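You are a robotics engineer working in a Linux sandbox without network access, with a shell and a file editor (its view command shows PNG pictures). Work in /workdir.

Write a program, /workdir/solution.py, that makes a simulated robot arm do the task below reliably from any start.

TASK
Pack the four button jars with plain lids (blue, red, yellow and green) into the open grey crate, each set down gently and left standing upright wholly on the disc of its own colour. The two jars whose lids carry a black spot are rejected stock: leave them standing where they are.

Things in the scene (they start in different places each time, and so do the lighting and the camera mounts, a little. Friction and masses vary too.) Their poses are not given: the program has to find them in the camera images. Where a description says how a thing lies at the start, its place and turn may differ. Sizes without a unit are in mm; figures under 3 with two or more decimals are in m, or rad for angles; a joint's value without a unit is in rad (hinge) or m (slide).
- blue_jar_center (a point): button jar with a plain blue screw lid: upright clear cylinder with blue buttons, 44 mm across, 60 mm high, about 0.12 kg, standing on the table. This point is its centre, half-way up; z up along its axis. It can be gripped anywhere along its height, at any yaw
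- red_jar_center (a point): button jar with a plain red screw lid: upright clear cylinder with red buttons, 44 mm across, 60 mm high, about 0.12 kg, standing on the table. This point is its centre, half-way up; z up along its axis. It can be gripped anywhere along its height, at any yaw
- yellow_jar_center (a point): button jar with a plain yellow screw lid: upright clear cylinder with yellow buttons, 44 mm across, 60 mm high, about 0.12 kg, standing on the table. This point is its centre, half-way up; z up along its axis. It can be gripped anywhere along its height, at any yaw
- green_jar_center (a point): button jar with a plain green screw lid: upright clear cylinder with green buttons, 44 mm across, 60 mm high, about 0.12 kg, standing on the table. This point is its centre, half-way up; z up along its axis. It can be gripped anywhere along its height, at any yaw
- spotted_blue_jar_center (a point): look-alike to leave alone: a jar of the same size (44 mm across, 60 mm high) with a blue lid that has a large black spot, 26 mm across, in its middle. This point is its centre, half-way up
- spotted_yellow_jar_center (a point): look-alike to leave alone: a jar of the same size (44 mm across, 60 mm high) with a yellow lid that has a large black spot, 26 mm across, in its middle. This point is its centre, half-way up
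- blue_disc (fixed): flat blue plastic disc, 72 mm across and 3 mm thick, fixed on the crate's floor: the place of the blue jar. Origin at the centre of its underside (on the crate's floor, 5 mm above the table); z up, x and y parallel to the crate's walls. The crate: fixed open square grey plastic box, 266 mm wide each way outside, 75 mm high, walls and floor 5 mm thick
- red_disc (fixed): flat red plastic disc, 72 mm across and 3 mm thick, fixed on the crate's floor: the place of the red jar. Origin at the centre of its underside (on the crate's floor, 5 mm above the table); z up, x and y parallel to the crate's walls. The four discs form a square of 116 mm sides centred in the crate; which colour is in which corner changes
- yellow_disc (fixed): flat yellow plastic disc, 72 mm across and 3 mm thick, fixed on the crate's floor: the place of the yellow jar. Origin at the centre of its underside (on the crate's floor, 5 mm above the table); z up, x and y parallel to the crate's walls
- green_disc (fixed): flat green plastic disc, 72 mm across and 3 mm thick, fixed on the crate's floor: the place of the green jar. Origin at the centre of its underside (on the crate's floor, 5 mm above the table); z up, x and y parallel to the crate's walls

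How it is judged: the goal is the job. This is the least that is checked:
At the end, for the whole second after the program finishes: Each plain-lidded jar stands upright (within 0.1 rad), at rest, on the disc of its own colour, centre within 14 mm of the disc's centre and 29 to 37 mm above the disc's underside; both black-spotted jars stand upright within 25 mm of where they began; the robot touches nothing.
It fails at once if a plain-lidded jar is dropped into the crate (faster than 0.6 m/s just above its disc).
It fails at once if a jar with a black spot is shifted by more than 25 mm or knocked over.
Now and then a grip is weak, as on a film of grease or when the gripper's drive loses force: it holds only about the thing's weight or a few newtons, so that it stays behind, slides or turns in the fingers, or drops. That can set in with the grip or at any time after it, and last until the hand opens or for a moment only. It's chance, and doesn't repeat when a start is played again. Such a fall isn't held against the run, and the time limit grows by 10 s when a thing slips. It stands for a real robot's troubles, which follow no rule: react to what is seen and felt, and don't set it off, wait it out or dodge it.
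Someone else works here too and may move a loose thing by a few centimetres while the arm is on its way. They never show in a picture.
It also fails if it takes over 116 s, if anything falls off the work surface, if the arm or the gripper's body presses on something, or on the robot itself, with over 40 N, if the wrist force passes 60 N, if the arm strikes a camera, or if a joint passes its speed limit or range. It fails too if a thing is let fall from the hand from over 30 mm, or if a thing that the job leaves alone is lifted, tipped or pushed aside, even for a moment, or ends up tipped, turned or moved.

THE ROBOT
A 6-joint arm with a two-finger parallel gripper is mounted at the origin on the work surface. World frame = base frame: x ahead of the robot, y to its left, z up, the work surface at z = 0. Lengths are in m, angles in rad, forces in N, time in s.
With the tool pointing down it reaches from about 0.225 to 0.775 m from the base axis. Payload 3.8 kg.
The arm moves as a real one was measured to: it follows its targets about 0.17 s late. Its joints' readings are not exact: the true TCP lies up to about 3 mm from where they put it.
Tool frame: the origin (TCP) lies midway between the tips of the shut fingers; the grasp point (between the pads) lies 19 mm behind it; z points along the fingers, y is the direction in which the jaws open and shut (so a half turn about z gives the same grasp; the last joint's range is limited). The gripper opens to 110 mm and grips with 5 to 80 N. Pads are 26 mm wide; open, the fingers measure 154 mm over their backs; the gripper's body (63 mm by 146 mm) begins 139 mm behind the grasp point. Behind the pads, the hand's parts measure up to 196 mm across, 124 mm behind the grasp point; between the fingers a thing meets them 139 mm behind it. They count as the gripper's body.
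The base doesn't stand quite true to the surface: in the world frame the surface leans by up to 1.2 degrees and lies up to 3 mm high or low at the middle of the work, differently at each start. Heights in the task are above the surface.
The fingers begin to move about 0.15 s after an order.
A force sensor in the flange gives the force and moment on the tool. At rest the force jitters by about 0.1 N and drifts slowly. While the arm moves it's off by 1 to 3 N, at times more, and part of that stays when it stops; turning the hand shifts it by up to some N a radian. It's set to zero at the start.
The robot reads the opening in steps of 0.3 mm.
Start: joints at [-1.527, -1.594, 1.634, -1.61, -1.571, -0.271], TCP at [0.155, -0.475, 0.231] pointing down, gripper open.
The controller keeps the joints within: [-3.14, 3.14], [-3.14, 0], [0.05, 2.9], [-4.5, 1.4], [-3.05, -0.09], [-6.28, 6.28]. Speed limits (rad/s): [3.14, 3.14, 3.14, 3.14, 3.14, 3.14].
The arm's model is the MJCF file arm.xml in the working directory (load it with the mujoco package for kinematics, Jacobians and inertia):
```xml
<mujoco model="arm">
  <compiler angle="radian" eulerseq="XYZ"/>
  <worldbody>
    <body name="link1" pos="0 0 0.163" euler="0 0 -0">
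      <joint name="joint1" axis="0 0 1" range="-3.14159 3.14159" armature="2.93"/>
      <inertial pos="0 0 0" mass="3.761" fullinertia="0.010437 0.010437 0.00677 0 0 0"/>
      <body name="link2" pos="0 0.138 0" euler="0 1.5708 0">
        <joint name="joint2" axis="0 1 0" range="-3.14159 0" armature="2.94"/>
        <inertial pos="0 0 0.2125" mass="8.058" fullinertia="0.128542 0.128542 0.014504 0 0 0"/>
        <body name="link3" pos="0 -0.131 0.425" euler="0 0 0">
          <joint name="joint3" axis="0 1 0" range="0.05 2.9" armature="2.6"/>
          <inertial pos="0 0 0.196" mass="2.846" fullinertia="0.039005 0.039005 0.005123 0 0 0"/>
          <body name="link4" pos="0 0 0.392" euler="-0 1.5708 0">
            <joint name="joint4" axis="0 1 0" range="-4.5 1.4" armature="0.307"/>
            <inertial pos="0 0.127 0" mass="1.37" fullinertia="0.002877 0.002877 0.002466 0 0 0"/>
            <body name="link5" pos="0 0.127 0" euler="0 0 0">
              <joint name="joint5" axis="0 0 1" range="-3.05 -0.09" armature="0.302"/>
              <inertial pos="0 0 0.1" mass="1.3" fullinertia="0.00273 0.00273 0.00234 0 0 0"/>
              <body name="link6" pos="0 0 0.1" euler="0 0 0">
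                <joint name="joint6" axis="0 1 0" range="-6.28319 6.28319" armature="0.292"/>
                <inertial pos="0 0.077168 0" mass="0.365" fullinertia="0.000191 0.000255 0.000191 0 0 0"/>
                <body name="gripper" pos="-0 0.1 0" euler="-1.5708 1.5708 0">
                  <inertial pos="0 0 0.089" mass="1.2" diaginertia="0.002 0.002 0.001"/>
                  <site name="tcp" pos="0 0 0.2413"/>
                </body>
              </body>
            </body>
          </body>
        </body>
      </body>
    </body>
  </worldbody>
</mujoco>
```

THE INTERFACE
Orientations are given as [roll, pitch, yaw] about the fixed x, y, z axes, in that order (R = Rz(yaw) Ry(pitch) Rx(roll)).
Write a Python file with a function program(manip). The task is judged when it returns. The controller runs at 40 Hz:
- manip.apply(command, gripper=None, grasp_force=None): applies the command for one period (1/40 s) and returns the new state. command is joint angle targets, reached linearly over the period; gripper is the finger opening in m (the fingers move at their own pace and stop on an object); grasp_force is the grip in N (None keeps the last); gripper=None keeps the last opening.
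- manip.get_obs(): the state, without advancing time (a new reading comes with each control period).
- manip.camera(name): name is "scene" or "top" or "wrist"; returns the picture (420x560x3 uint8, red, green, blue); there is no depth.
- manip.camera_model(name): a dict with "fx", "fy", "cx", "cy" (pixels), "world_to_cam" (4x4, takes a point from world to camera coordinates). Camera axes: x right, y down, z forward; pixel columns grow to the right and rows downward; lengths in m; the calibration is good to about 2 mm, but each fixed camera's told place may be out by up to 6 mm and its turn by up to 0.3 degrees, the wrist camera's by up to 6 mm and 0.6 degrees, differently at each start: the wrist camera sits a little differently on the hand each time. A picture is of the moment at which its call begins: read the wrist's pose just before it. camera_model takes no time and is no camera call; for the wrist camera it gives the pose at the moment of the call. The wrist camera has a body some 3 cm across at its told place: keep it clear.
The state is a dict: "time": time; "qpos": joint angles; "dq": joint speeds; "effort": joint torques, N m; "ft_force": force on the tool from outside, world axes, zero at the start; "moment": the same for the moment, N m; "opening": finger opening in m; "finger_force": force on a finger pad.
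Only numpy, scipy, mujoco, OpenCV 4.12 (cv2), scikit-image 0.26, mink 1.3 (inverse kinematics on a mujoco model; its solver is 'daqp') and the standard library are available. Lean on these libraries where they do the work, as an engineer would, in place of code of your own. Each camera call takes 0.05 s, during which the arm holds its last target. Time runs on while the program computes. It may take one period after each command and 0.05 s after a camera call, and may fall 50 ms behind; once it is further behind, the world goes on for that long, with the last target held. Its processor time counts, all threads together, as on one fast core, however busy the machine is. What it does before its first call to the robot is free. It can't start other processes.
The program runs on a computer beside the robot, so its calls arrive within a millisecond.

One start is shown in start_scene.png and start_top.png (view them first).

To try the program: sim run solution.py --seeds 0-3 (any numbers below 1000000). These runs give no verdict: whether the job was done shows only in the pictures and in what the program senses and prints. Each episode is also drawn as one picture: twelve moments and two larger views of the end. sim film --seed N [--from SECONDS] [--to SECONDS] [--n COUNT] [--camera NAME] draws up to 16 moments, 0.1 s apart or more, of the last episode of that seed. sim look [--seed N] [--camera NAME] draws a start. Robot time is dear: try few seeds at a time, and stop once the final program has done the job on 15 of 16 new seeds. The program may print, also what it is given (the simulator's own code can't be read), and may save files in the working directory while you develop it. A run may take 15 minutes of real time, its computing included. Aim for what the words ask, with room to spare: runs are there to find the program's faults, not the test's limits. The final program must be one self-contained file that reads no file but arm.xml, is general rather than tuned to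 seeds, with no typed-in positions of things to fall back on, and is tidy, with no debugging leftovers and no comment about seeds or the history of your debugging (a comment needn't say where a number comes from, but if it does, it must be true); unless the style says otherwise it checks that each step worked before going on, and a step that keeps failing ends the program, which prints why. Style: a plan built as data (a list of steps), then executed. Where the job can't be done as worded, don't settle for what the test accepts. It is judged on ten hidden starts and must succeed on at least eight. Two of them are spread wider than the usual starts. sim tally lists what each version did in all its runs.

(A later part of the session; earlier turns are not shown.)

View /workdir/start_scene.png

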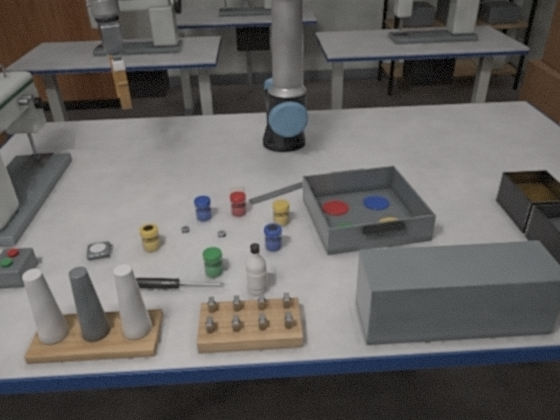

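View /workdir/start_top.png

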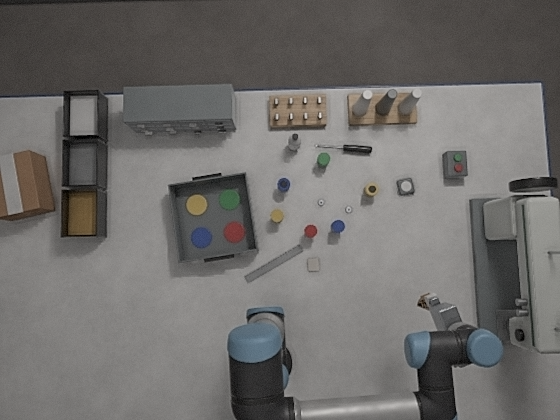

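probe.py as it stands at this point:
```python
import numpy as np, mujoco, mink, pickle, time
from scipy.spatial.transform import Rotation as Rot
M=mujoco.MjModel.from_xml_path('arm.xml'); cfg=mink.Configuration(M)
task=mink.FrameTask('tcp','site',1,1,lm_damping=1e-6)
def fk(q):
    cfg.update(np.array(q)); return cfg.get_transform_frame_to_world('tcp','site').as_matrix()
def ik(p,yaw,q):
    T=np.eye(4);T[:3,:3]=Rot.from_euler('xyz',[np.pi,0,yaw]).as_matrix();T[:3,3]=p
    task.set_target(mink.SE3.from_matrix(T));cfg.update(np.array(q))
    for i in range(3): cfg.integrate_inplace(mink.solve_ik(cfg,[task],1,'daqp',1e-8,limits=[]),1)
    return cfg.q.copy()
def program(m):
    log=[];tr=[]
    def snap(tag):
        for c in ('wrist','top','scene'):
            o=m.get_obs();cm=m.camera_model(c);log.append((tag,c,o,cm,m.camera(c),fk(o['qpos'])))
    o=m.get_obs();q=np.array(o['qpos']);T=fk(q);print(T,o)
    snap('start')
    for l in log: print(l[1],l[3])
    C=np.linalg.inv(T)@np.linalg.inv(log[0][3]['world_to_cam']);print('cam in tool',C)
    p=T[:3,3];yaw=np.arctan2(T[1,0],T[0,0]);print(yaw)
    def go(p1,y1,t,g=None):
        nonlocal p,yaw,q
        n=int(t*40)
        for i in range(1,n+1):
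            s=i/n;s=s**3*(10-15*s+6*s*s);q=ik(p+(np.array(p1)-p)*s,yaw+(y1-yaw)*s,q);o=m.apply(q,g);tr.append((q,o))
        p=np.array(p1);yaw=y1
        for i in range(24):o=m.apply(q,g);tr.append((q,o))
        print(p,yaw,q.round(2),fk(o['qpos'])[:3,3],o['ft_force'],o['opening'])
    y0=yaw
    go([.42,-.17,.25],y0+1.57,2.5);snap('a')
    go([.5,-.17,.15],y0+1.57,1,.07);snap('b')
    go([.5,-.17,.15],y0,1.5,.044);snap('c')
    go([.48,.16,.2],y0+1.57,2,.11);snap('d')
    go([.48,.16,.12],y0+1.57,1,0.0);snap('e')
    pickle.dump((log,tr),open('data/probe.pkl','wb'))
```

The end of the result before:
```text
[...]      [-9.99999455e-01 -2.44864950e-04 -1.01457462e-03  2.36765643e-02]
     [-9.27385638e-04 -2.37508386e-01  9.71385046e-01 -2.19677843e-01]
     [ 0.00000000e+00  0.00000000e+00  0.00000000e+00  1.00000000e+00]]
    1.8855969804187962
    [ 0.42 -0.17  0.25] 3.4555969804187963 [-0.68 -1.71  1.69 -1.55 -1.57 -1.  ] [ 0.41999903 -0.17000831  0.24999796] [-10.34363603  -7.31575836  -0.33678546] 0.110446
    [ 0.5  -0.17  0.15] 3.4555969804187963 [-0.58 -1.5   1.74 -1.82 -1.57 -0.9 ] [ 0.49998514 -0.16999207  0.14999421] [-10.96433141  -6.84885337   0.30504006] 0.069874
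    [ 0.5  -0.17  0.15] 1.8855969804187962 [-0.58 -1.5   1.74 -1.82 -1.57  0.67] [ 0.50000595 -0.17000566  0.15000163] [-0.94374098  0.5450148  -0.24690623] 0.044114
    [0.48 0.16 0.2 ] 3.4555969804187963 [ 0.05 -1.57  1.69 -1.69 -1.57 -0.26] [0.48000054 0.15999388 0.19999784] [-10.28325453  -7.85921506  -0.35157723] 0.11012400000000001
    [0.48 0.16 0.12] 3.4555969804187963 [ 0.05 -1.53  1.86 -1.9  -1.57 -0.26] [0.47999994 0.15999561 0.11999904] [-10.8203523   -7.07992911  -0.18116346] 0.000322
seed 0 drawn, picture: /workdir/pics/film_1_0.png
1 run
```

```bash
cd /workdir; python -c "
import cv2,numpy as np,pickle
log,tr=pickle.load(open('data/probe.pkl','rb'))
w=[l[4][...,::-1] for l in log if l[1]=='wrist']
cv2.imwrite('m.png',np.vstack([np.hstack(w[i:i+2]) for i in (0,2,4)]))
w=[cv2.resize(l[4][...,::-1],None,fx=1.5,fy=1.5) for l in log if l[1]=='scene']
cv2.imwrite('m2.png',np.vstack([np.hstack(w[i:i+2]) for i in (2,4)]))
"
```

View /workdir/m.png

View /workdir/m2.png

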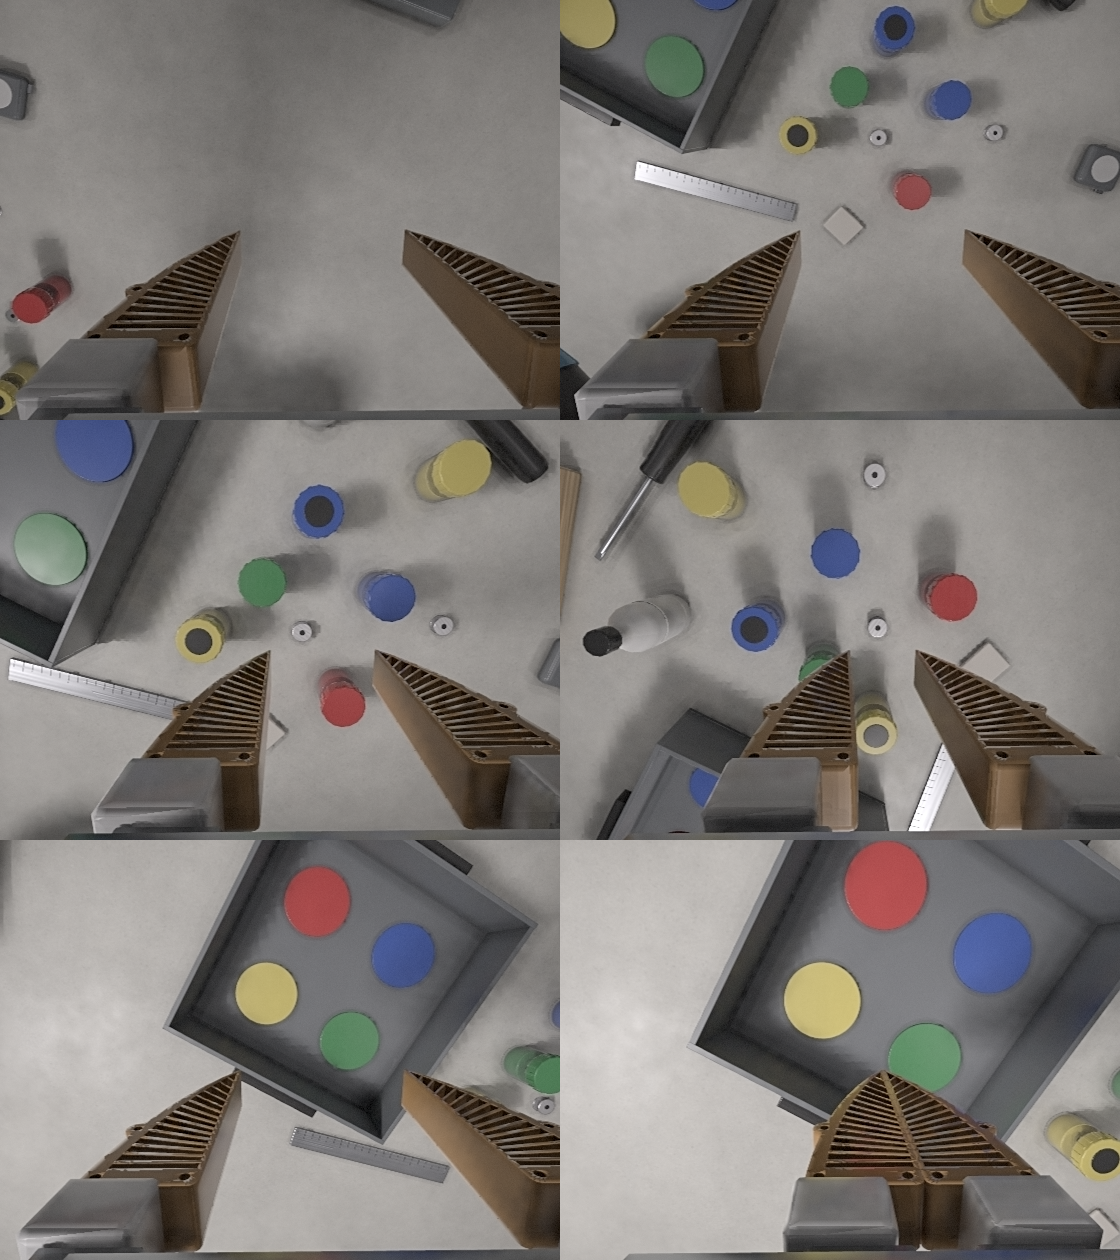

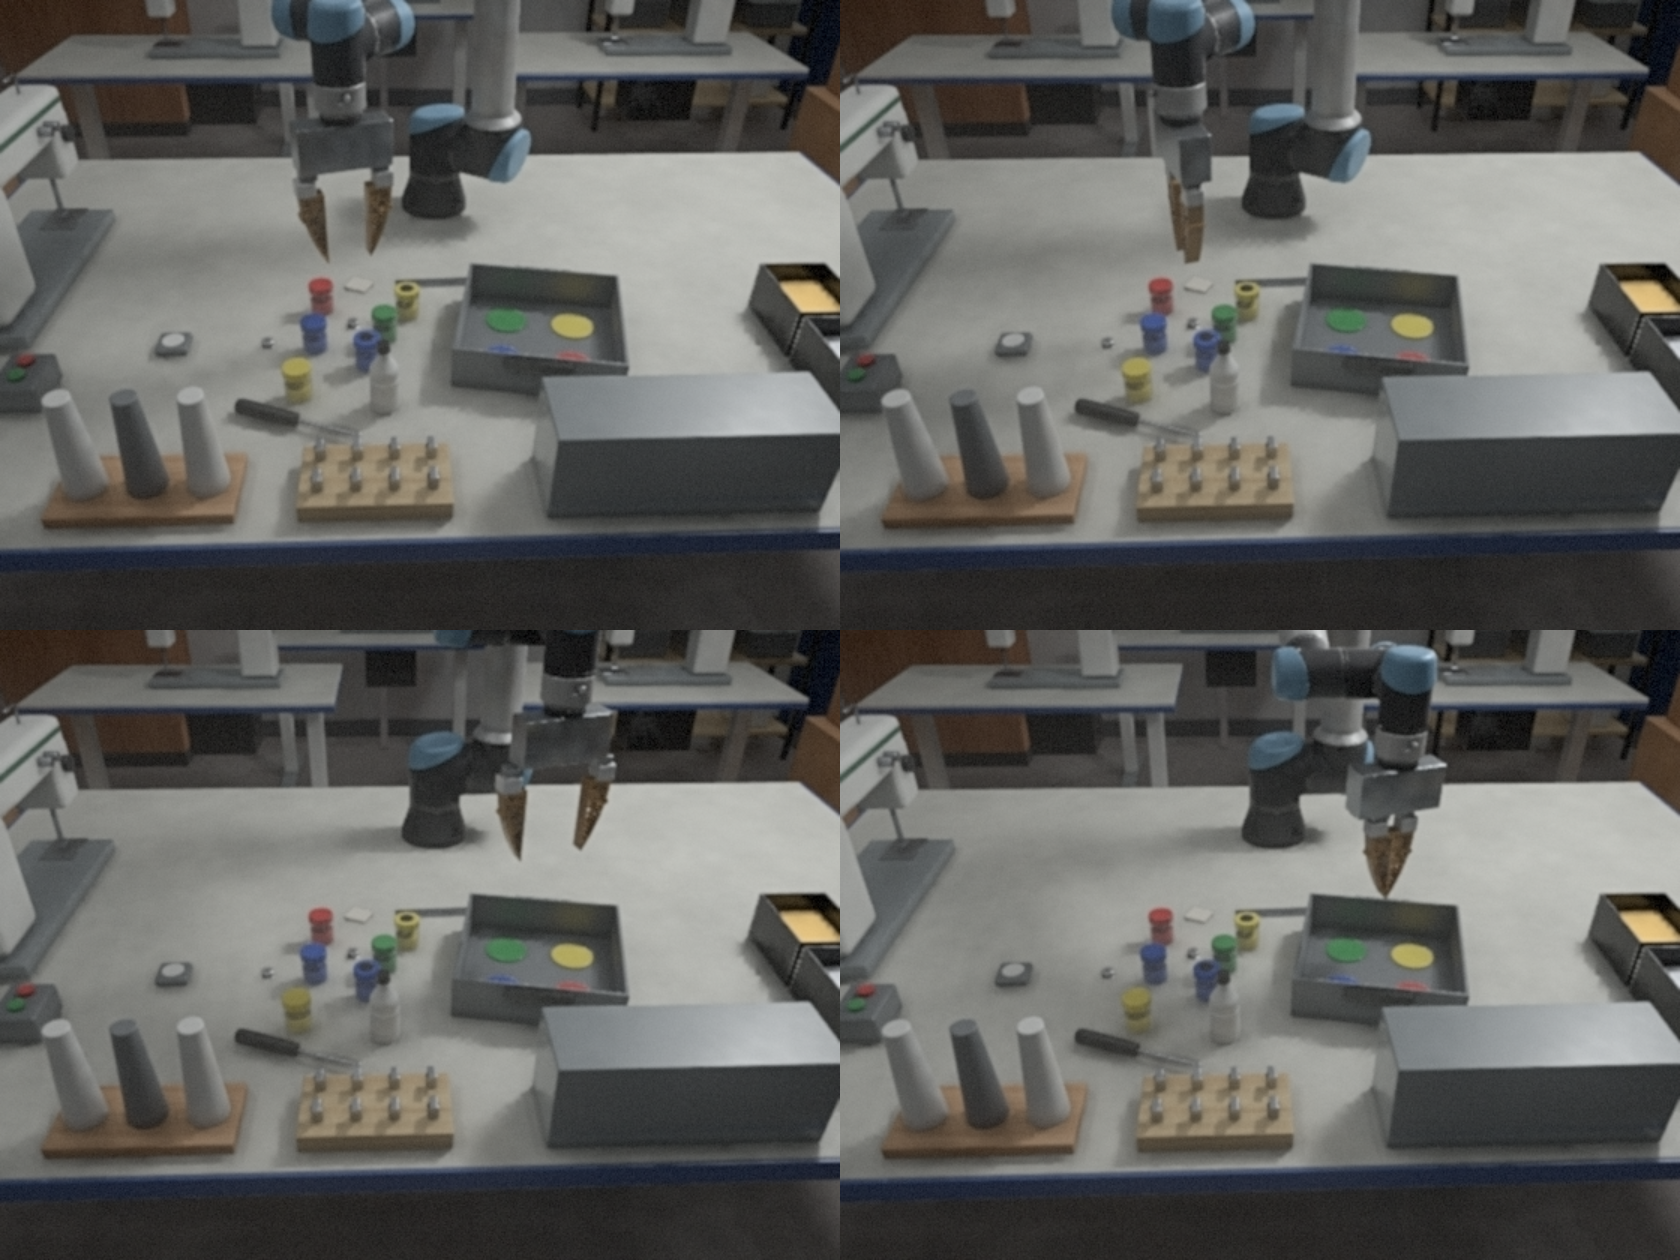

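```bash
cd /workdir; cat > t1.py <<'E'
import cv2,numpy as np,pickle
log,tr=pickle.load(open('data/probe.pkl','rb'))
def ortho(l,z,x0,x1,y0,y1,res):
    cm=l[3];K=np.array([[cm['fx'],0,cm['cx']],[0,cm['fy'],cm['cy']],[0,0,1]]);P=K@cm['world_to_cam'][:3]
    H=P@np.array([[0,-res,x1],[-res,0,y1],[0,0,z],[0,0,1]])
    return cv2.warpPerspective(l[4],H,(int((y1-y0)/res),int((x1-x0)/res)),flags=cv2.INTER_CUBIC|cv2.WARP_INVERSE_MAP)
W=[l for l in log if l[1]=='wrist'];T=[l for l in log if l[1]=='top']
ims=[ortho(l,.06,.36,.74,-.33,.05,.0007) for l in (W[1],W[2],W[3],T[0])]
ch=[cv2.cvtColor(np.clip(255.*(i.max(2).astype(float)-i.min(2))/(i.max(2)+10.),0,255).astype(np.uint8),cv2.COLOR_GRAY2RGB) for i in ims]
cv2.imwrite('m.png',np.vstack([np.hstack(ims[:2]),np.hstack(ims[2:]),np.hstack(ch[1:3])])[...,::-1])
f=np.array([o['ft_force'] for q,o in tr]);print(f[::8,2].round(1))
print([round(o['opening'],4) for q,o in tr[124:164]])
q=np.array([q for q,o in tr]);qq=np.array([o['qpos'] for q,o in tr])
for d in range(4,10):print(d,np.abs(q[:-d]-qq[d:]).max(0).round(4))
print((qq-q)[99:124,0].round(4))
E
python t1.py
```

View /workdir/m.png

```text
[ 0.   0.5 -1.3  0.4 -0.7 -0.2 -1.8 -0.3 -0.7 -0.2 -0.3 -0.5  0.1 -0.9
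 -0.4 -0.6 -0.6  0.5  0.1 -0.6 -1.1  0.1  0.2  0.1  0.1  0.2  0.6  0.6
  0.2  0.1  0.5  0.4 -0.1 -0.1 -0.4 -0.8 -0.7 -1.4  0.8  0.6 -1.5 -2.4
  0.8 -0.8  0.  -0.2 -0.6 -0.3  0.3  1.3  0.9 -0.4 -0.9 -0.4 -0.2]
[0.1104, 0.1104, 0.1104, 0.1104, 0.1104, 0.1104, 0.1075, 0.1014, 0.0934, 0.0847, 0.0789, 0.075, 0.0731, 0.0718, 0.0712, 0.0705, 0.0705, 0.0702, 0.0702, 0.0702, 0.0702, 0.0699, 0.0699, 0.0699, 0.0699, 0.0699, 0.0699, 0.0699, 0.0699, 0.0699, 0.0699, 0.0699, 0.0699, 0.0699, 0.0699, 0.0699, 0.0699, 0.0699, 0.0699, 0.0699]
4 [3.80e-02 2.17e-02 1.68e-02 2.68e-02 1.00e-04 1.08e-01]
5 [0.0214 0.0127 0.0098 0.0158 0.0001 0.0618]
6 [0.0063 0.0058 0.0043 0.0074 0.0001 0.0233]
7 [0.0141 0.0099 0.0081 0.0133 0.0001 0.0451]
8 [0.0306 0.0189 0.015  0.0243 0.0001 0.0904]
9 [4.740e-02 2.840e-02 2.220e-02 3.580e-02 1.000e-04 1.376e-01]
[-0.0044 -0.0033 -0.0025 -0.0019 -0.0014 -0.001  -0.0008 -0.0006 -0.0004
 -0.0003 -0.0002 -0.0002 -0.0001 -0.0001 -0.0001 -0.0001 -0.     -0.
 -0.     -0.     -0.     -0.     -0.     -0.     -0.    ]
```

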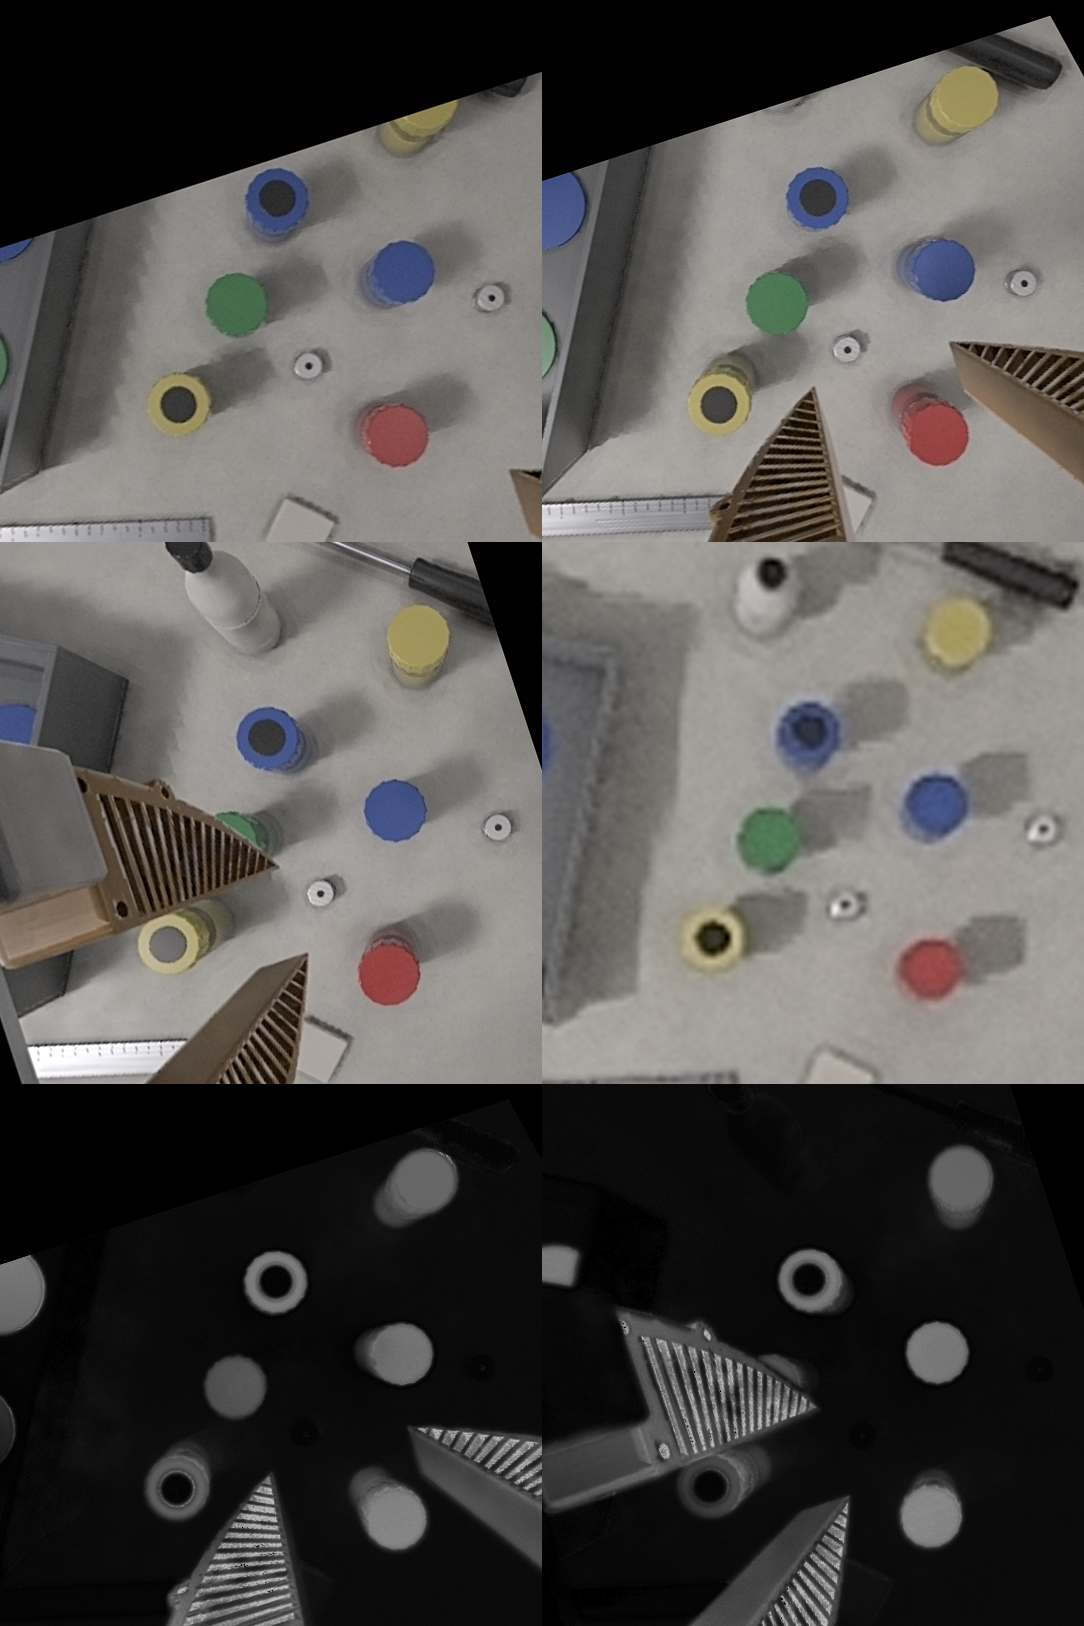

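```bash
cd /workdir; cat > vis.py <<'E'
import numpy as np, cv2
from skimage.feature import peak_local_max
HUES={'red':358,'yellow':51,'green':132,'blue':224}
HW={'red':16,'yellow':12,'green':30,'blue':18}
def Pm(cm):
    return np.array([[cm['fx'],0,cm['cx']],[0,cm['fy'],cm['cy']],[0,0,1]])@cm['world_to_cam'][:3]
def ortho(img,P,c,half,z,res):
    n=int(2*half/res)+1
    H=P@np.array([[res,0,c[0]-half],[0,res,c[1]-half],[0,0,z],[0,0,1]])
    return cv2.warpPerspective(img,H,(n,n),flags=cv2.INTER_LINEAR|cv2.WARP_INVERSE_MAP)
def cmask(img,col):
    h,s,v=cv2.split(cv2.cvtColor(img.astype(np.float32)/255,cv2.COLOR_RGB2HSV))
    return ((np.abs((h-HUES[col]+180)%360-180)<HW[col])&(s>.2)&(v>.1)).astype(np.float32)
def circles(img,P,c,half,z,r,res=.001):
    o=ortho(img,P,c,half,z,res)
    lab=cv2.GaussianBlur(cv2.cvtColor(o.astype(np.float32)/255,cv2.COLOR_RGB2Lab),(0,0),.9)
    gx=cv2.Sobel(lab,-1,1,0)/8;gy=cv2.Sobel(lab,-1,0,1)/8
    e=(gx*gx+gy*gy).sum(2)+1.0
    a=(gx*gx-gy*gy).sum(2)/e;b=(2*gx*gy).sum(2)/e
    k=int(r/res)+4;Y,X=np.mgrid[-k:k+1,-k:k+1];R=np.hypot(X,Y);th=np.arctan2(Y,X)
    ring=np.exp(-.5*(R-r/res)**2);ring/=ring.sum()
    sc=cv2.filter2D(a,-1,ring*np.cos(2*th))+cv2.filter2D(b,-1,ring*np.sin(2*th))
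    out=[]
    ms={col:cmask(o,col) for col in HUES}
    for i,j in peak_local_max(sc,min_distance=int(.01/res),threshold_abs=.3,exclude_border=k):
        w=np.s_[i-k:i+k+1,j-k:j+k+1];an=(R>.7*r/res)&(R<.88*r/res)
        col=max(ms,key=lambda c:ms[c][w][an].mean())
        out.append((col,np.round([c[0]-half+j*res,c[1]-half+i*res],3),round(sc[i,j],2),round(ms[col][w][an].mean(),2),round(ms[col][w][R<.4*r/res].mean(),2),np.median(cv2.cvtColor(o[w].astype(np.float32)/255,cv2.COLOR_RGB2HSV)[an],0).round(2)))
    return out
if __name__=='__main__':
    import pickle
    log,tr=pickle.load(open('data/probe.pkl','rb'))
    for l in log:
        if l[1]=='wrist' or l[:2]==('start','top'):
            print(l[:2])
            for z,r in((.06,.0218),(.008,.036)):
                for c in circles(l[4],Pm(l[3]),(.5,0),.45,z,r,.001 if l[1]=='wrist' else .002):print('  ',r,*c)
E
python vis.py
python - <<'E'
s=open('probe.py').read()
a=s.index("    y0=yaw");
s=s[:a].replace("for c in ('wrist','top','scene'):","for c in (('wrist','top','scene') if tag=='start' else ('wrist',)):").replace("range(24)","range(16)").replace(";print(T,o)","").replace("    for l in log: print(l[1],l[3])\n","")+'''    def view(x,y,a,t):
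        off=Rot.from_euler('xyz',[np.pi,0,a]).apply(C[:3,3])
        go([x-off[0],y-off[1],.28],a,t);snap('v')
    h=np.pi/2
    view(.52,-.33,h,1.6);view(.58,-.15,h,1);view(.66,-.15,2*h,1.3);view(.46,-.08,2*h,1);view(.54,-.08,3*h,1.3);view(.52,.17,3*h,1.1)
    pickle.dump(log,open('data/survey_%d.pkl'%(time.time()*1000%1e8),'wb'))
'''
open('probe2.py','w').write(s)
E
sim run probe2.py --seeds 1,4 | grep -v '^ *\['; ls data
```

```text
('start', 'wrist')
   0.0218 red [ 0.439 -0.226] 0.87 1.0 1.0 [0.   0.56 0.51]
   0.0218 red [ 0.238 -0.357] 0.44 0.0 0.0 [28.8   0.46  0.21]
   0.0218 red [ 0.413 -0.261] 0.4 0.83 1.0 [1.76 0.32 0.33]
   0.0218 red [ 0.424 -0.308] 0.37 0.0 0.0 [30.    0.06  0.42]
   0.0218 red [ 0.448 -0.173] 0.36 0.0 0.0 [36.    0.06  0.43]
   0.0218 red [ 0.226 -0.149] 0.31 0.0 0.0 [27.86  0.29  0.4 ]
   0.036 red [ 0.256 -0.299] 0.41 0.0 0.0 [30.    0.39  0.23]
   0.036 red [ 0.478 -0.192] 0.37 0.53 1.0 [5.   0.29 0.51]
('start', 'top')
   0.0218 blue [ 0.556 -0.226] 0.94 1.0 1.0 [227.5    0.41   0.45]
   0.0218 red [ 0.44 -0.22] 0.92 1.0 1.0 [1.94 0.45 0.53]
   0.0218 blue [ 0.606 -0.136] 0.91 1.0 0.9 [228.     0.34   0.43]
   0.0218 yellow [ 0.678 -0.24 ] 0.89 1.0 1.0 [48.24  0.33  0.65]
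   0.0218 green [ 0.53  -0.108] 0.86 0.86 1.0 [124.07   0.25   0.44]
   0.0218 yellow [ 0.462 -0.068] 0.83 1.0 1.0 [47.73  0.25  0.69]
   0.0218 red [ 0.624 -0.184] 0.59 0.0 0.0 [33.33  0.06  0.48]
   0.0218 red [ 0.46  -0.268] 0.58 0.0 0.0 [30.    0.07  0.46]
   0.0218 red [ 0.708 -0.108] 0.56 0.0 0.0 [30.    0.04  0.61]
   0.0218 red [ 0.86  -0.328] 0.55 0.0 0.0 [24.    0.09  0.64]
   0.0218 red [ 0.574 -0.27 ] 0.53 0.0 0.0 [34.29  0.06  0.47]
   0.0218 red [ 0.896 -0.106] 0.49 0.0 0.0 [32.31  0.25  0.53]
   0.0218 red [ 0.898 -0.056] 0.48 0.0 0.0 [32.73  0.24  0.53]
   0.0218 red [0.618 0.184] 0.47 1.0 1.0 [0.   0.54 0.62]
   0.0218 red [ 0.364 -0.158] 0.46 0.0 0.0 [30.    0.07  0.69]
   0.0218 red [ 0.854 -0.41 ] 0.45 0.0 0.0 [20.5   0.11  0.37]
   0.0218 blue [0.59  0.074] 0.44 1.0 1.0 [226.09   0.51   0.55]
   0.0218 red [ 0.836 -0.056] 0.44 0.0 0.0 [32.43  0.26  0.54]
   0.0218 yellow [0.506 0.202] 0.44 1.0 1.0 [49.    0.41  0.71]
   0.0218 red [0.722 0.198] 0.43 0.0 0.0 [30.    0.05  0.42]
   0.0218 yellow [0.516 0.22 ] 0.43 1.0 1.0 [49.01  0.41  0.71]
   0.0218 red [ 0.83  -0.194] 0.43 0.0 0.0 [32.31  0.24  0.56]
   0.0218 red [ 0.478 -0.114] 0.43 0.0 0.0 [42.    0.07  0.46]
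   0.0218 red [ 0.898 -0.038] 0.43 0.0 0.0 [32.73  0.21  0.57]
   0.0218 red [ 0.894 -0.154] 0.43 0.0 0.0 [32.43  0.25  0.54]
   0.0218 green [0.496 0.108] 0.42 1.0 1.0 [128.78   0.33   0.48]
   0.0218 red [ 0.894 -0.202] 0.41 0.0 0.0 [32.73  0.2   0.49]
   0.0218 red [ 0.836 -0.104] 0.41 0.0 0.0 [32.31  0.26  0.54]
   0.0218 red [ 0.898 -0.084] 0.4 0.0 0.0 [32.73  0.24  0.52]
   0.0218 green [0.484 0.092] 0.4 1.0 1.0 [128.57   0.33   0.49]
   0.0218 red [ 0.716 -0.208] 0.37 0.0 0.0 [33.33  0.06  0.58]
   0.0218 red [0.82 0.12] 0.36 0.0 0.0 [20.    0.03  0.45]
   0.0218 green [ 0.546 -0.144] 0.36 0.05 0.0 [34.29  0.05  0.45]
   0.0218 red [ 0.896 -0.132] 0.36 0.0 0.0 [32.54  0.25  0.53]
   0.0218 blue [0.166 0.06 ] 0.35 0.15 0.13 [2.0571e+02 3.0000e-02 5.1000e-01]
   0.0218 red [ 0.906 -0.31 ] 0.35 0.0 0.0 [26.25  0.2   0.53]
   0.0218 red [ 0.834 -0.152] 0.34 0.0 0.0 [32.31  0.26  0.55]
   0.0218 red [ 0.912 -0.354] 0.34 0.0 0.0 [24.    0.05  0.66]
   0.0218 red [ 0.732 -0.252] 0.33 0.0 0.0 [30.    0.06  0.35]
   0.0218 red [0.426 0.068] 0.33 0.0 0.0 [2.4e+02 2.0e-02 2.5e-01]
   0.0218 red [ 0.71  -0.138] 0.33 0.0 0.0 [34.29  0.06  0.45]
   0.0218 red [ 0.71  -0.304] 0.32 0.0 0.0 [30.    0.07  0.27]
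   0.0218 red [0.69 0.24] 0.32 0.0 0.0 [2.4e+02 2.0e-02 1.9e-01]
   0.0218 red [ 0.912 -0.4  ] 0.31 0.0 0.0 [25.45  0.16  0.41]
   0.0218 blue [0.118 0.11 ] 0.31 0.24 0.0 [2.05e+02 1.70e-01 3.40e-01]
   0.0218 red [0.386 0.068] 0.3 0.0 0.0 [33.33  0.05  0.66]
   0.036 yellow [0.514 0.222] 0.97 1.0 1.0 [48.92  0.35  0.71]
   0.036 red [0.628 0.198] 0.93 1.0 1.0 [0.   0.5  0.58]
   0.036 blue [0.606 0.084] 0.92 1.0 1.0 [226.23   0.47   0.51]
   0.036 green [0.492 0.108] 0.88 1.0 1.0 [129.09   0.29   0.48]
   0.036 red [ 0.894 -0.336] 0.45 0.0 0.0 [25.    0.09  0.59]
   0.036 yellow [ 0.696 -0.244] 0.44 0.4 1.0 [42.86  0.15  0.56]
   0.036 green [ 0.534 -0.12 ] 0.37 0.17 0.86 [7.1e+01 6.0e-02 4.8e-01]
   0.036 red [ 0.86 -0.04] 0.37 0.0 0.0 [33.16  0.25  0.6 ]
   0.036 red [ 0.854 -0.12 ] 0.36 0.0 0.0 [31.87  0.24  0.57]
   0.036 red [ 0.856 -0.07 ] 0.36 0.0 0.0 [32.31  0.24  0.59]
   0.036 yellow [ 0.464 -0.052] 0.36 0.3 0.73 [40.    0.08  0.63]
   0.036 blue [ 0.61  -0.152] 0.36 0.29 0.8 [2.265e+02 5.000e-02 4.900e-01]
   0.036 blue [ 0.568 -0.22 ] 0.35 0.28 0.87 [2.2661e+02 5.0000e-02 5.8000e-01]
   0.036 red [ 0.904 -0.192] 0.35 0.0 0.0 [33.16  0.23  0.58]
   0.036 green [ 0.548 -0.12 ] 0.35 0.24 0.73 [51.43  0.06  0.47]
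   0.036 blue [ 0.602 -0.136] 0.34 0.26 0.89 [2.2667e+02 4.0000e-02 5.5000e-01]
   0.036 red [ 0.71  -0.122] 0.34 0.0 0.0 [30.    0.05  0.55]
   0.036 red [ 0.854 -0.172] 0.32 0.0 0.0 [32.31  0.24  0.56]
   0.036 yellow [ 0.474 -0.076] 0.31 0.31 0.98 [45.    0.11  0.62]
   0.036 red [ 0.84 -0.05] 0.3 0.0 0.0 [32.47  0.22  0.56]
   0.036 green [ 0.534 -0.094] 0.3 0.27 0.58 [51.96  0.06  0.62]
   0.036 red [ 0.85 -0.21] 0.3 0.0 0.0 [32.73  0.2   0.53]
('a', 'wrist')
   0.0218 blue [ 0.6   -0.143] 0.92 1.0 0.0 [226.15   0.52   0.47]
   0.0218 blue [ 0.55  -0.232] 0.91 1.0 1.0 [226.55   0.5    0.48]
   0.0218 yellow [ 0.457 -0.074] 0.91 1.0 0.0 [49.    0.38  0.61]
   0.0218 green [ 0.527 -0.115] 0.9 1.0 1.0 [129.73   0.34   0.42]
   0.0218 red [ 0.435 -0.227] 0.9 1.0 1.0 [0.   0.47 0.55]
   0.0218 yellow [0.507 0.167] 0.48 1.0 1.0 [49.    0.39  0.6 ]
   0.0218 red [ 0.294 -0.086] 0.48 0.0 0.0 [29.03  0.5   0.19]
   0.0218 yellow [0.499 0.185] 0.46 1.0 1.0 [49.    0.39  0.58]
   0.0218 red [ 0.37  -0.158] 0.46 0.0 0.0 [26.67  0.06  0.63]
   0.0218 red [ 0.386 -0.425] 0.38 0.0 0.0 [28.89  0.41  0.22]
   0.0218 red [ 0.482 -0.118] 0.36 0.0 0.0 [40.    0.06  0.4 ]
   0.0218 red [ 0.079 -0.108] 0.36 0.0 0.0 [30.    0.46  0.18]
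   0.0218 red [ 0.185 -0.08 ] 0.35 0.0 0.0 [28.89  0.41  0.27]
   0.0218 red [ 0.458 -0.262] 0.34 0.02 0.0 [30.    0.05  0.44]
   0.0218 green [0.49  0.064] 0.34 1.0 1.0 [129.37   0.28   0.44]
   0.0218 red [ 0.572 -0.033] 0.32 0.0 0.0 [30.    0.05  0.35]
   0.0218 red [ 0.541 -0.157] 0.32 0.0 0.0 [30.    0.04  0.41]
   0.0218 green [0.485 0.09 ] 0.32 0.98 1.0 [128.57   0.26   0.44]
   0.036 green [0.487 0.104] 0.92 1.0 1.0 [129.09   0.28   0.44]
   0.036 yellow [0.509 0.215] 0.58 0.76 1.0 [48.81  0.38  0.58]
   0.036 red [ 0.244 -0.07 ] 0.45 0.0 0.0 [28.8   0.38  0.27]
   0.036 blue [ 0.609 -0.135] 0.44 0.35 0.64 [2.2576e+02 5.0000e-02 4.7000e-01]
   0.036 blue [ 0.614 -0.156] 0.38 0.38 0.56 [40.    0.06  0.45]
   0.036 red [ 0.423 -0.23 ] 0.35 0.41 1.0 [13.33  0.13  0.55]
   0.036 blue [ 0.564 -0.234] 0.34 0.39 0.95 [2.2615e+02 7.0000e-02 4.9000e-01]
   0.036 blue [ 0.546 -0.247] 0.34 0.41 0.96 [2.2594e+02 8.0000e-02 4.8000e-01]
   0.036 red [ 0.442 -0.239] 0.31 0.42 0.97 [20.    0.12  0.53]
   0.036 red [ 0.264 -0.09 ] 0.31 0.0 0.0 [28.57  0.3   0.34]
   0.036 green [ 0.546 -0.121] 0.3 0.31 0.82 [36.    0.04  0.42]
('b', 'wrist')
   0.0218 blue [ 0.601 -0.142] 0.94 1.0 0.0 [226.09   0.51   0.54]
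   0.0218 yellow [ 0.457 -0.073] 0.92 1.0 0.0 [49.09  0.38  0.68]
   0.0218 blue [ 0.551 -0.23 ] 0.91 1.0 1.0 [227.08   0.47   0.5 ]
   0.0218 green [ 0.528 -0.114] 0.9 1.0 1.0 [129.23   0.34   0.47]
   0.0218 red [ 0.435 -0.227] 0.9 1.0 1.0 [0.   0.54 0.59]
   0.0218 yellow [ 0.672 -0.246] 0.84 1.0 1.0 [49.25  0.43  0.62]
   0.0218 blue [0.596 0.038] 0.49 1.0 1.0 [227.08   0.47   0.53]
   0.0218 blue [0.589 0.06 ] 0.47 1.0 1.0 [227.08   0.46   0.54]
   0.0218 red [ 0.282 -0.167] 0.46 0.0 0.0 [30.    0.47  0.2 ]
   0.0218 red [ 0.43 -0.13] 0.46 0.0 0.0 [30.83  0.31  0.33]
   0.0218 red [ 0.553 -0.149] 0.43 0.0 0.0 [30.    0.04  0.44]
   0.0218 red [ 0.498 -0.41 ] 0.42 0.0 0.0 [30.    0.05  0.57]
   0.0218 red [ 0.319 -0.152] 0.39 0.0 0.0 [30.    0.48  0.22]
   0.0218 red [ 0.475 -0.317] 0.38 0.0 0.0 [30.    0.37  0.28]
   0.0218 red [0.418 0.075] 0.38 0.0 0.0 [1.8e+02 8.0e-02 1.6e-01]
   0.0218 red [0.419 0.086] 0.37 0.0 0.0 [1.8e+02 8.0e-02 1.7e-01]
   0.0218 green [0.499 0.058] 0.36 0.08 0.0 [126.67   0.14   0.58]
   0.0218 blue [ 0.619 -0.176] 0.34 0.1 0.0 [34.29  0.06  0.47]
   0.0218 red [ 0.364 -0.413] 0.33 0.0 0.0 [30.    0.42  0.2 ]
   0.0218 red [ 0.623 -0.045] 0.33 0.0 0.0 [30.    0.05  0.4 ]
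   0.0218 red [0.494 0.083] 0.33 0.0 0.0 [1.2545e+02 1.1000e-01 6.2000e-01]
   0.0218 red [ 0.359 -0.142] 0.33 0.0 0.0 [30.    0.39  0.33]
   0.0218 red [ 0.702 -0.297] 0.32 0.0 0.0 [30.    0.04  0.24]
   0.0218 red [ 0.343 -0.146] 0.32 0.0 0.0 [30.    0.43  0.29]
   0.0218 red [0.575 0.103] 0.32 0.0 0.0 [2.4e+02 3.0e-02 4.2e-01]
   0.0218 red [ 0.69  -0.288] 0.31 0.0 0.0 [24.    0.05  0.2 ]
   0.0218 red [ 0.453 -0.124] 0.31 0.0 0.0 [30.    0.09  0.59]
   0.0218 red [ 0.608 -0.001] 0.3 0.0 0.0 [6.0e+01 2.0e-02 2.5e-01]
   0.0218 red [0.544 0.043] 0.3 0.0 0.0 [2.4e+02 2.0e-02 4.5e-01]
   0.0218 red [ 0.413 -0.068] 0.3 0.0 0.0 [30.    0.04  0.65]
   0.036 green [0.486 0.105] 0.91 0.07 0.0 [126.     0.14   0.58]
   0.036 blue [0.6  0.08] 0.62 0.75 1.0 [226.88   0.45   0.53]
   0.036 yellow [ 0.691 -0.254] 0.52 0.6 1.0 [46.83  0.28  0.56]
   0.036 red [ 0.428 -0.241] 0.52 0.6 1.0 [2.61 0.27 0.53]
   0.036 red [ 0.384 -0.127] 0.46 0.0 0.0 [30.    0.34  0.32]
   0.036 blue [ 0.541 -0.241] 0.42 0.41 1.0 [2.2688e+02 1.4000e-01 5.2000e-01]
   0.036 yellow [ 0.449 -0.058] 0.38 0.46 0.62 [45.71  0.18  0.62]
   0.036 red [0.405 0.111] 0.38 0.0 0.0 [2.1e+02 6.0e-02 1.8e-01]
   0.036 yellow [ 0.727 -0.314] 0.36 0.01 0.0 [20.    0.04  0.18]
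   0.036 yellow [ 0.42  -0.119] 0.35 0.0 0.02 [30.97  0.21  0.45]
   0.036 blue [ 0.56  -0.243] 0.35 0.41 0.97 [2.2678e+02 1.4000e-01 4.8000e-01]
   0.036 yellow [ 0.438 -0.078] 0.34 0.45 0.62 [45.    0.15  0.64]
('c', 'wrist')
   0.0218 blue [ 0.552 -0.226] 0.95 1.0 1.0 [226.36   0.5    0.53]
   0.0218 blue [ 0.603 -0.137] 0.93 1.0 0.0 [226.36   0.49   0.55]
   0.0218 red [ 0.437 -0.222] 0.93 1.0 1.0 [0.   0.55 0.58]
   0.0218 yellow [ 0.674 -0.242] 0.9 1.0 1.0 [49.25  0.42  0.63]
   0.0218 yellow [ 0.458 -0.068] 0.87 0.97 0.0 [47.06  0.26  0.72]
   0.0218 blue [0.606 0.048] 0.43 0.58 0.81 [226.09   0.39   0.47]
   0.0218 red [ 0.345 -0.005] 0.4 0.0 0.0 [30.    0.04  0.65]
   0.0218 red [ 0.519 -0.107] 0.39 0.0 0.0 [27.27  0.36  0.25]
   0.0218 red [ 0.381 -0.178] 0.39 0.0 0.0 [26.67  0.06  0.61]
   0.0218 red [ 0.379 -0.137] 0.38 0.0 0.0 [28.57  0.46  0.23]
   0.0218 red [ 0.47  -0.263] 0.36 0.0 0.0 [25.71  0.05  0.48]
   0.0218 red [0.434 0.024] 0.36 0.0 0.0 [30.    0.04  0.28]
   0.0218 red [0.465 0.036] 0.36 0.0 0.0 [27.27  0.25  0.51]
   0.0218 red [ 0.68  -0.128] 0.34 0.0 0.0 [30.    0.04  0.46]
   0.0218 red [ 0.552 -0.166] 0.34 0.0 0.0 [24.    0.04  0.47]
   0.0218 red [0.581 0.085] 0.34 0.0 0.0 [20.    0.03  0.27]
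   0.0218 red [0.728 0.133] 0.34 0.0 0.0 [30.    0.04  0.53]
   0.0218 red [ 0.491 -0.038] 0.33 0.0 0.0 [30.    0.4   0.34]
   0.0218 red [ 0.485 -0.024] 0.33 0.0 0.0 [30.    0.37  0.36]
   0.0218 red [ 0.299 -0.021] 0.32 0.0 0.0 [30.    0.4   0.44]
   0.0218 red [ 0.741 -0.088] 0.32 0.0 0.0 [30.    0.05  0.4 ]
   0.0218 red [ 0.616 -0.19 ] 0.32 0.0 0.0 [30.    0.05  0.49]
   0.0218 red [ 0.418 -0.183] 0.31 0.0 0.0 [25.71  0.05  0.61]
   0.0218 red [ 0.657 -0.282] 0.31 0.0 0.0 [30.    0.05  0.5 ]
   0.0218 red [ 0.249 -0.146] 0.31 0.0 0.0 [30.    0.05  0.5 ]
   0.0218 red [ 0.41  -0.015] 0.31 0.0 0.0 [25.71  0.03  0.69]
   0.036 yellow [ 0.689 -0.253] 0.47 0.53 1.0 [45.79  0.25  0.5 ]
   0.036 yellow [ 0.686 -0.236] 0.41 0.53 1.0 [45.    0.22  0.57]
   0.036 blue [ 0.6   -0.119] 0.39 0.4 0.6 [2.2615e+02 1.0000e-01 5.5000e-01]
   0.036 red [ 0.515 -0.063] 0.39 0.0 0.01 [28.7   0.4   0.25]
   0.036 blue [0.643 0.097] 0.39 0.35 0.36 [2.2696e+02 4.0000e-02 3.9000e-01]
   0.036 yellow [ 0.699 -0.234] 0.38 0.45 1.0 [40.    0.09  0.59]
   0.036 blue [ 0.618 -0.132] 0.38 0.4 0.63 [2.2642e+02 1.0000e-01 5.1000e-01]
   0.036 red [ 0.426 -0.231] 0.38 0.45 0.98 [17.14  0.17  0.58]
   0.036 green [ 0.515 -0.082] 0.37 0.12 0.0 [28.97  0.28  0.35]
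   0.036 red [ 0.781 -0.072] 0.37 0.0 0.0 [30.    0.05  0.55]
   0.036 red [ 0.427 -0.209] 0.36 0.46 0.99 [20.    0.17  0.59]
   0.036 red [ 0.318 -0.103] 0.34 0.0 0.0 [28.89  0.35  0.33]
   0.036 red [0.52  0.053] 0.31 0.0 0.0 [20.    0.03  0.39]
   0.036 red [0.648 0.148] 0.31 0.0 0.0 [2.4e+02 3.0e-02 3.9e-01]
   0.036 red [0.751 0.182] 0.3 0.0 0.0 [30.    0.04  0.48]
('d', 'wrist')
   0.0218 red [0.374 0.24 ] 0.47 0.0 0.0 [28.8   0.47  0.24]
   0.0218 green [ 0.524 -0.103] 0.46 0.91 1.0 [128.33   0.33   0.45]
   0.0218 red [0.406 0.015] 0.42 0.0 0.0 [30.    0.04  0.68]
   0.0218 yellow [ 0.467 -0.041] 0.39 0.0 0.0 [30.    0.34  0.3 ]
   0.0218 green [ 0.529 -0.074] 0.39 0.27 0.51 [123.     0.16   0.42]
   0.0218 red [0.388 0.228] 0.38 0.0 0.0 [30.    0.33  0.33]
   0.0218 yellow [0.506 0.205] 0.37 1.0 1.0 [49.32  0.4   0.74]
   0.0218 red [0.603 0.202] 0.36 1.0 1.0 [359.09   0.55   0.65]
   0.0218 red [0.624 0.199] 0.36 1.0 1.0 [0.   0.55 0.64]
   0.0218 red [0.113 0.421] 0.36 0.0 0.0 [3.429e+01 3.000e-02 6.900e-01]
   0.0218 blue [0.596 0.106] 0.35 1.0 1.0 [226.03   0.52   0.57]
   0.0218 yellow [0.501 0.22 ] 0.35 1.0 1.0 [49.17  0.4   0.74]
   0.0218 yellow [0.524 0.218] 0.35 1.0 1.0 [49.23  0.4   0.74]
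   0.0218 green [0.483 0.107] 0.35 1.0 1.0 [130.     0.31   0.52]
   0.0218 green [0.492 0.127] 0.35 1.0 1.0 [129.77   0.33   0.52]
   0.0218 blue [0.58  0.097] 0.35 1.0 1.0 [226.22   0.51   0.55]
   0.0218 red [ 0.38  -0.032] 0.34 0.0 0.0 [2.4e+02 3.0e-02 4.7e-01]
   0.0218 red [0.283 0.247] 0.34 0.0 0.0 [30.    0.37  0.34]
   0.0218 green [ 0.494 -0.114] 0.33 0.25 0.0 [34.29  0.05  0.59]
   0.0218 red [ 0.42  -0.156] 0.32 0.0 0.0 [30.    0.37  0.32]
   0.0218 red [ 0.455 -0.07 ] 0.32 0.0 0.0 [30.    0.46  0.23]
   0.0218 red [0.71  0.005] 0.3 0.0 0.0 [30.    0.04  0.6 ]
   0.0218 red [0.565 0.218] 0.3 0.0 0.0 [2.4e+02 3.0e-02 4.5e-01]
   0.036 yellow [0.507 0.217] 0.98 1.0 1.0 [49.23  0.4   0.74]
   0.036 red [0.622 0.193] 0.97 1.0 1.0 [0.   0.55 0.64]
   0.036 blue [0.598 0.079] 0.95 1.0 1.0 [226.09   0.52   0.55]
   0.036 green [0.483 0.102] 0.94 1.0 1.0 [129.77   0.32   0.53]
   0.036 red [0.32  0.257] 0.43 0.0 0.0 [28.89  0.36  0.34]
   0.036 red [0.185 0.251] 0.35 0.0 0.0 [30.    0.42  0.25]
   0.036 red [0.148 0.233] 0.33 0.0 0.0 [29.19  0.41  0.24]
   0.036 red [ 0.722 -0.019] 0.32 0.0 0.0 [30.    0.04  0.58]
   0.036 green [ 0.538 -0.121] 0.32 0.28 0.33 [120.     0.14   0.48]
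   0.036 red [0.405 0.037] 0.32 0.0 0.0 [2.2e+02 4.0e-02 2.1e-01]
   0.036 red [0.152 0.375] 0.31 0.0 0.0 [15.    0.03  0.39]
   0.036 red [0.382 0.248] 0.31 0.0 0.0 [30.    0.06  0.52]
('e', 'wrist')
   0.0218 yellow [ 0.458 -0.063] 0.71 0.79 0.73 [49.25  0.39  0.62]
   0.0218 green [0.491 0.108] 0.45 1.0 1.0 [130.     0.3    0.58]
   0.0218 green [0.495 0.129] 0.45 1.0 1.0 [130.     0.31   0.57]
   0.0218 yellow [0.438 0.15 ] 0.41 0.05 0.0 [29.    0.44  0.33]
   0.0218 yellow [ 0.469 -0.033] 0.41 0.77 1.0 [47.31  0.3   0.61]
   0.0218 red [0.444 0.095] 0.4 0.0 0.0 [28.    0.38  0.32]
   0.0218 red [0.369 0.049] 0.39 0.0 0.0 [30.    0.46  0.22]
   0.0218 yellow [0.506 0.207] 0.38 1.0 1.0 [49.23  0.39  0.8 ]
   0.0218 red [0.601 0.2  ] 0.37 1.0 1.0 [0.   0.55 0.71]
   0.0218 blue [0.586 0.109] 0.37 1.0 1.0 [226.1    0.5    0.64]
   0.0218 red [0.614 0.184] 0.36 1.0 1.0 [359.25   0.55   0.7 ]
   0.0218 yellow [0.511 0.226] 0.36 1.0 1.0 [49.23  0.38  0.79]
   0.0218 yellow [0.524 0.217] 0.36 1.0 1.0 [49.23  0.39  0.8 ]
   0.0218 red [ 0.37  -0.093] 0.35 0.0 0.0 [2.4e+02 2.0e-02 2.7e-01]
   0.0218 yellow [0.283 0.16 ] 0.34 0.3 0.0 [4.714e+01 2.000e-02 3.500e-01]
   0.0218 red [ 0.539 -0.02 ] 0.33 0.0 0.0 [34.29  0.04  0.66]
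   0.0218 red [0.565 0.218] 0.32 0.0 0.0 [2.4e+02 2.0e-02 5.0e-01]
   0.0218 red [0.351 0.12 ] 0.32 0.0 0.0 [15.    0.03  0.43]
   0.0218 yellow [0.429 0.196] 0.32 0.01 0.0 [6.0e+01 2.0e-02 2.4e-01]
   0.0218 red [ 0.372 -0.111] 0.3 0.0 0.0 [30.    0.03  0.3 ]
   0.0218 red [0.336 0.038] 0.3 0.0 0.0 [28.8   0.43  0.21]
   0.036 yellow [0.507 0.217] 0.98 1.0 1.0 [49.23  0.39  0.79]
   0.036 red [0.622 0.193] 0.97 1.0 1.0 [0.   0.55 0.7 ]
   0.036 blue [0.598 0.078] 0.97 1.0 1.0 [225.93   0.52   0.62]
   0.036 green [0.484 0.102] 0.75 0.91 1.0 [129.55   0.3    0.57]
   0.036 red [0.401 0.134] 0.38 0.0 0.01 [28.8   0.44  0.35]
   0.036 yellow [0.309 0.113] 0.35 0.0 0.0 [20.    0.03  0.44]
   0.036 red [0.424 0.124] 0.33 0.01 0.0 [28.42  0.43  0.29]
   0.036 red [ 0.515 -0.063] 0.33 0.0 0.0 [37.5   0.04  0.68]
   0.036 yellow [ 0.447 -0.121] 0.32 0.55 0.62 [47.32  0.3   0.47]
   0.036 red [0.408 0.052] 0.31 0.02 0.0 [28.    0.37  0.32]
   0.036 yellow [ 0.427 -0.111] 0.3 0.47 0.79 [45.    0.13  0.69]
seed 1: ran (11.45 s)
  peaks (forces smoothed over 0.04 s; joint_speed as a share of its limit): {'wrist_N': 1.65, 'joint_speed': 0.75}
  printed:
    cam in tool [[-4.90527595e-04  9.71382725e-01  2.37519182e-01 -7.87096180e-02]
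    1.8855849803856588
seed 4: ran (11.45 s)
  peaks (forces smoothed over 0.04 s; joint_speed as a share of its limit): {'wrist_N': 1.66, 'joint_speed': 0.75}
  printed:
    cam in tool [[-4.90450888e-04  9.71385520e-01  2.37507749e-01 -7.87118976e-02]
    1.8855849804187927
seed 1 drawn, picture: /workdir/pics/film_3_1.png
seed 4 drawn, picture: /workdir/pics/film_3_4.png
2 run
probe.pkl
survey_21239689.pkl
survey_21239821.pkl
```

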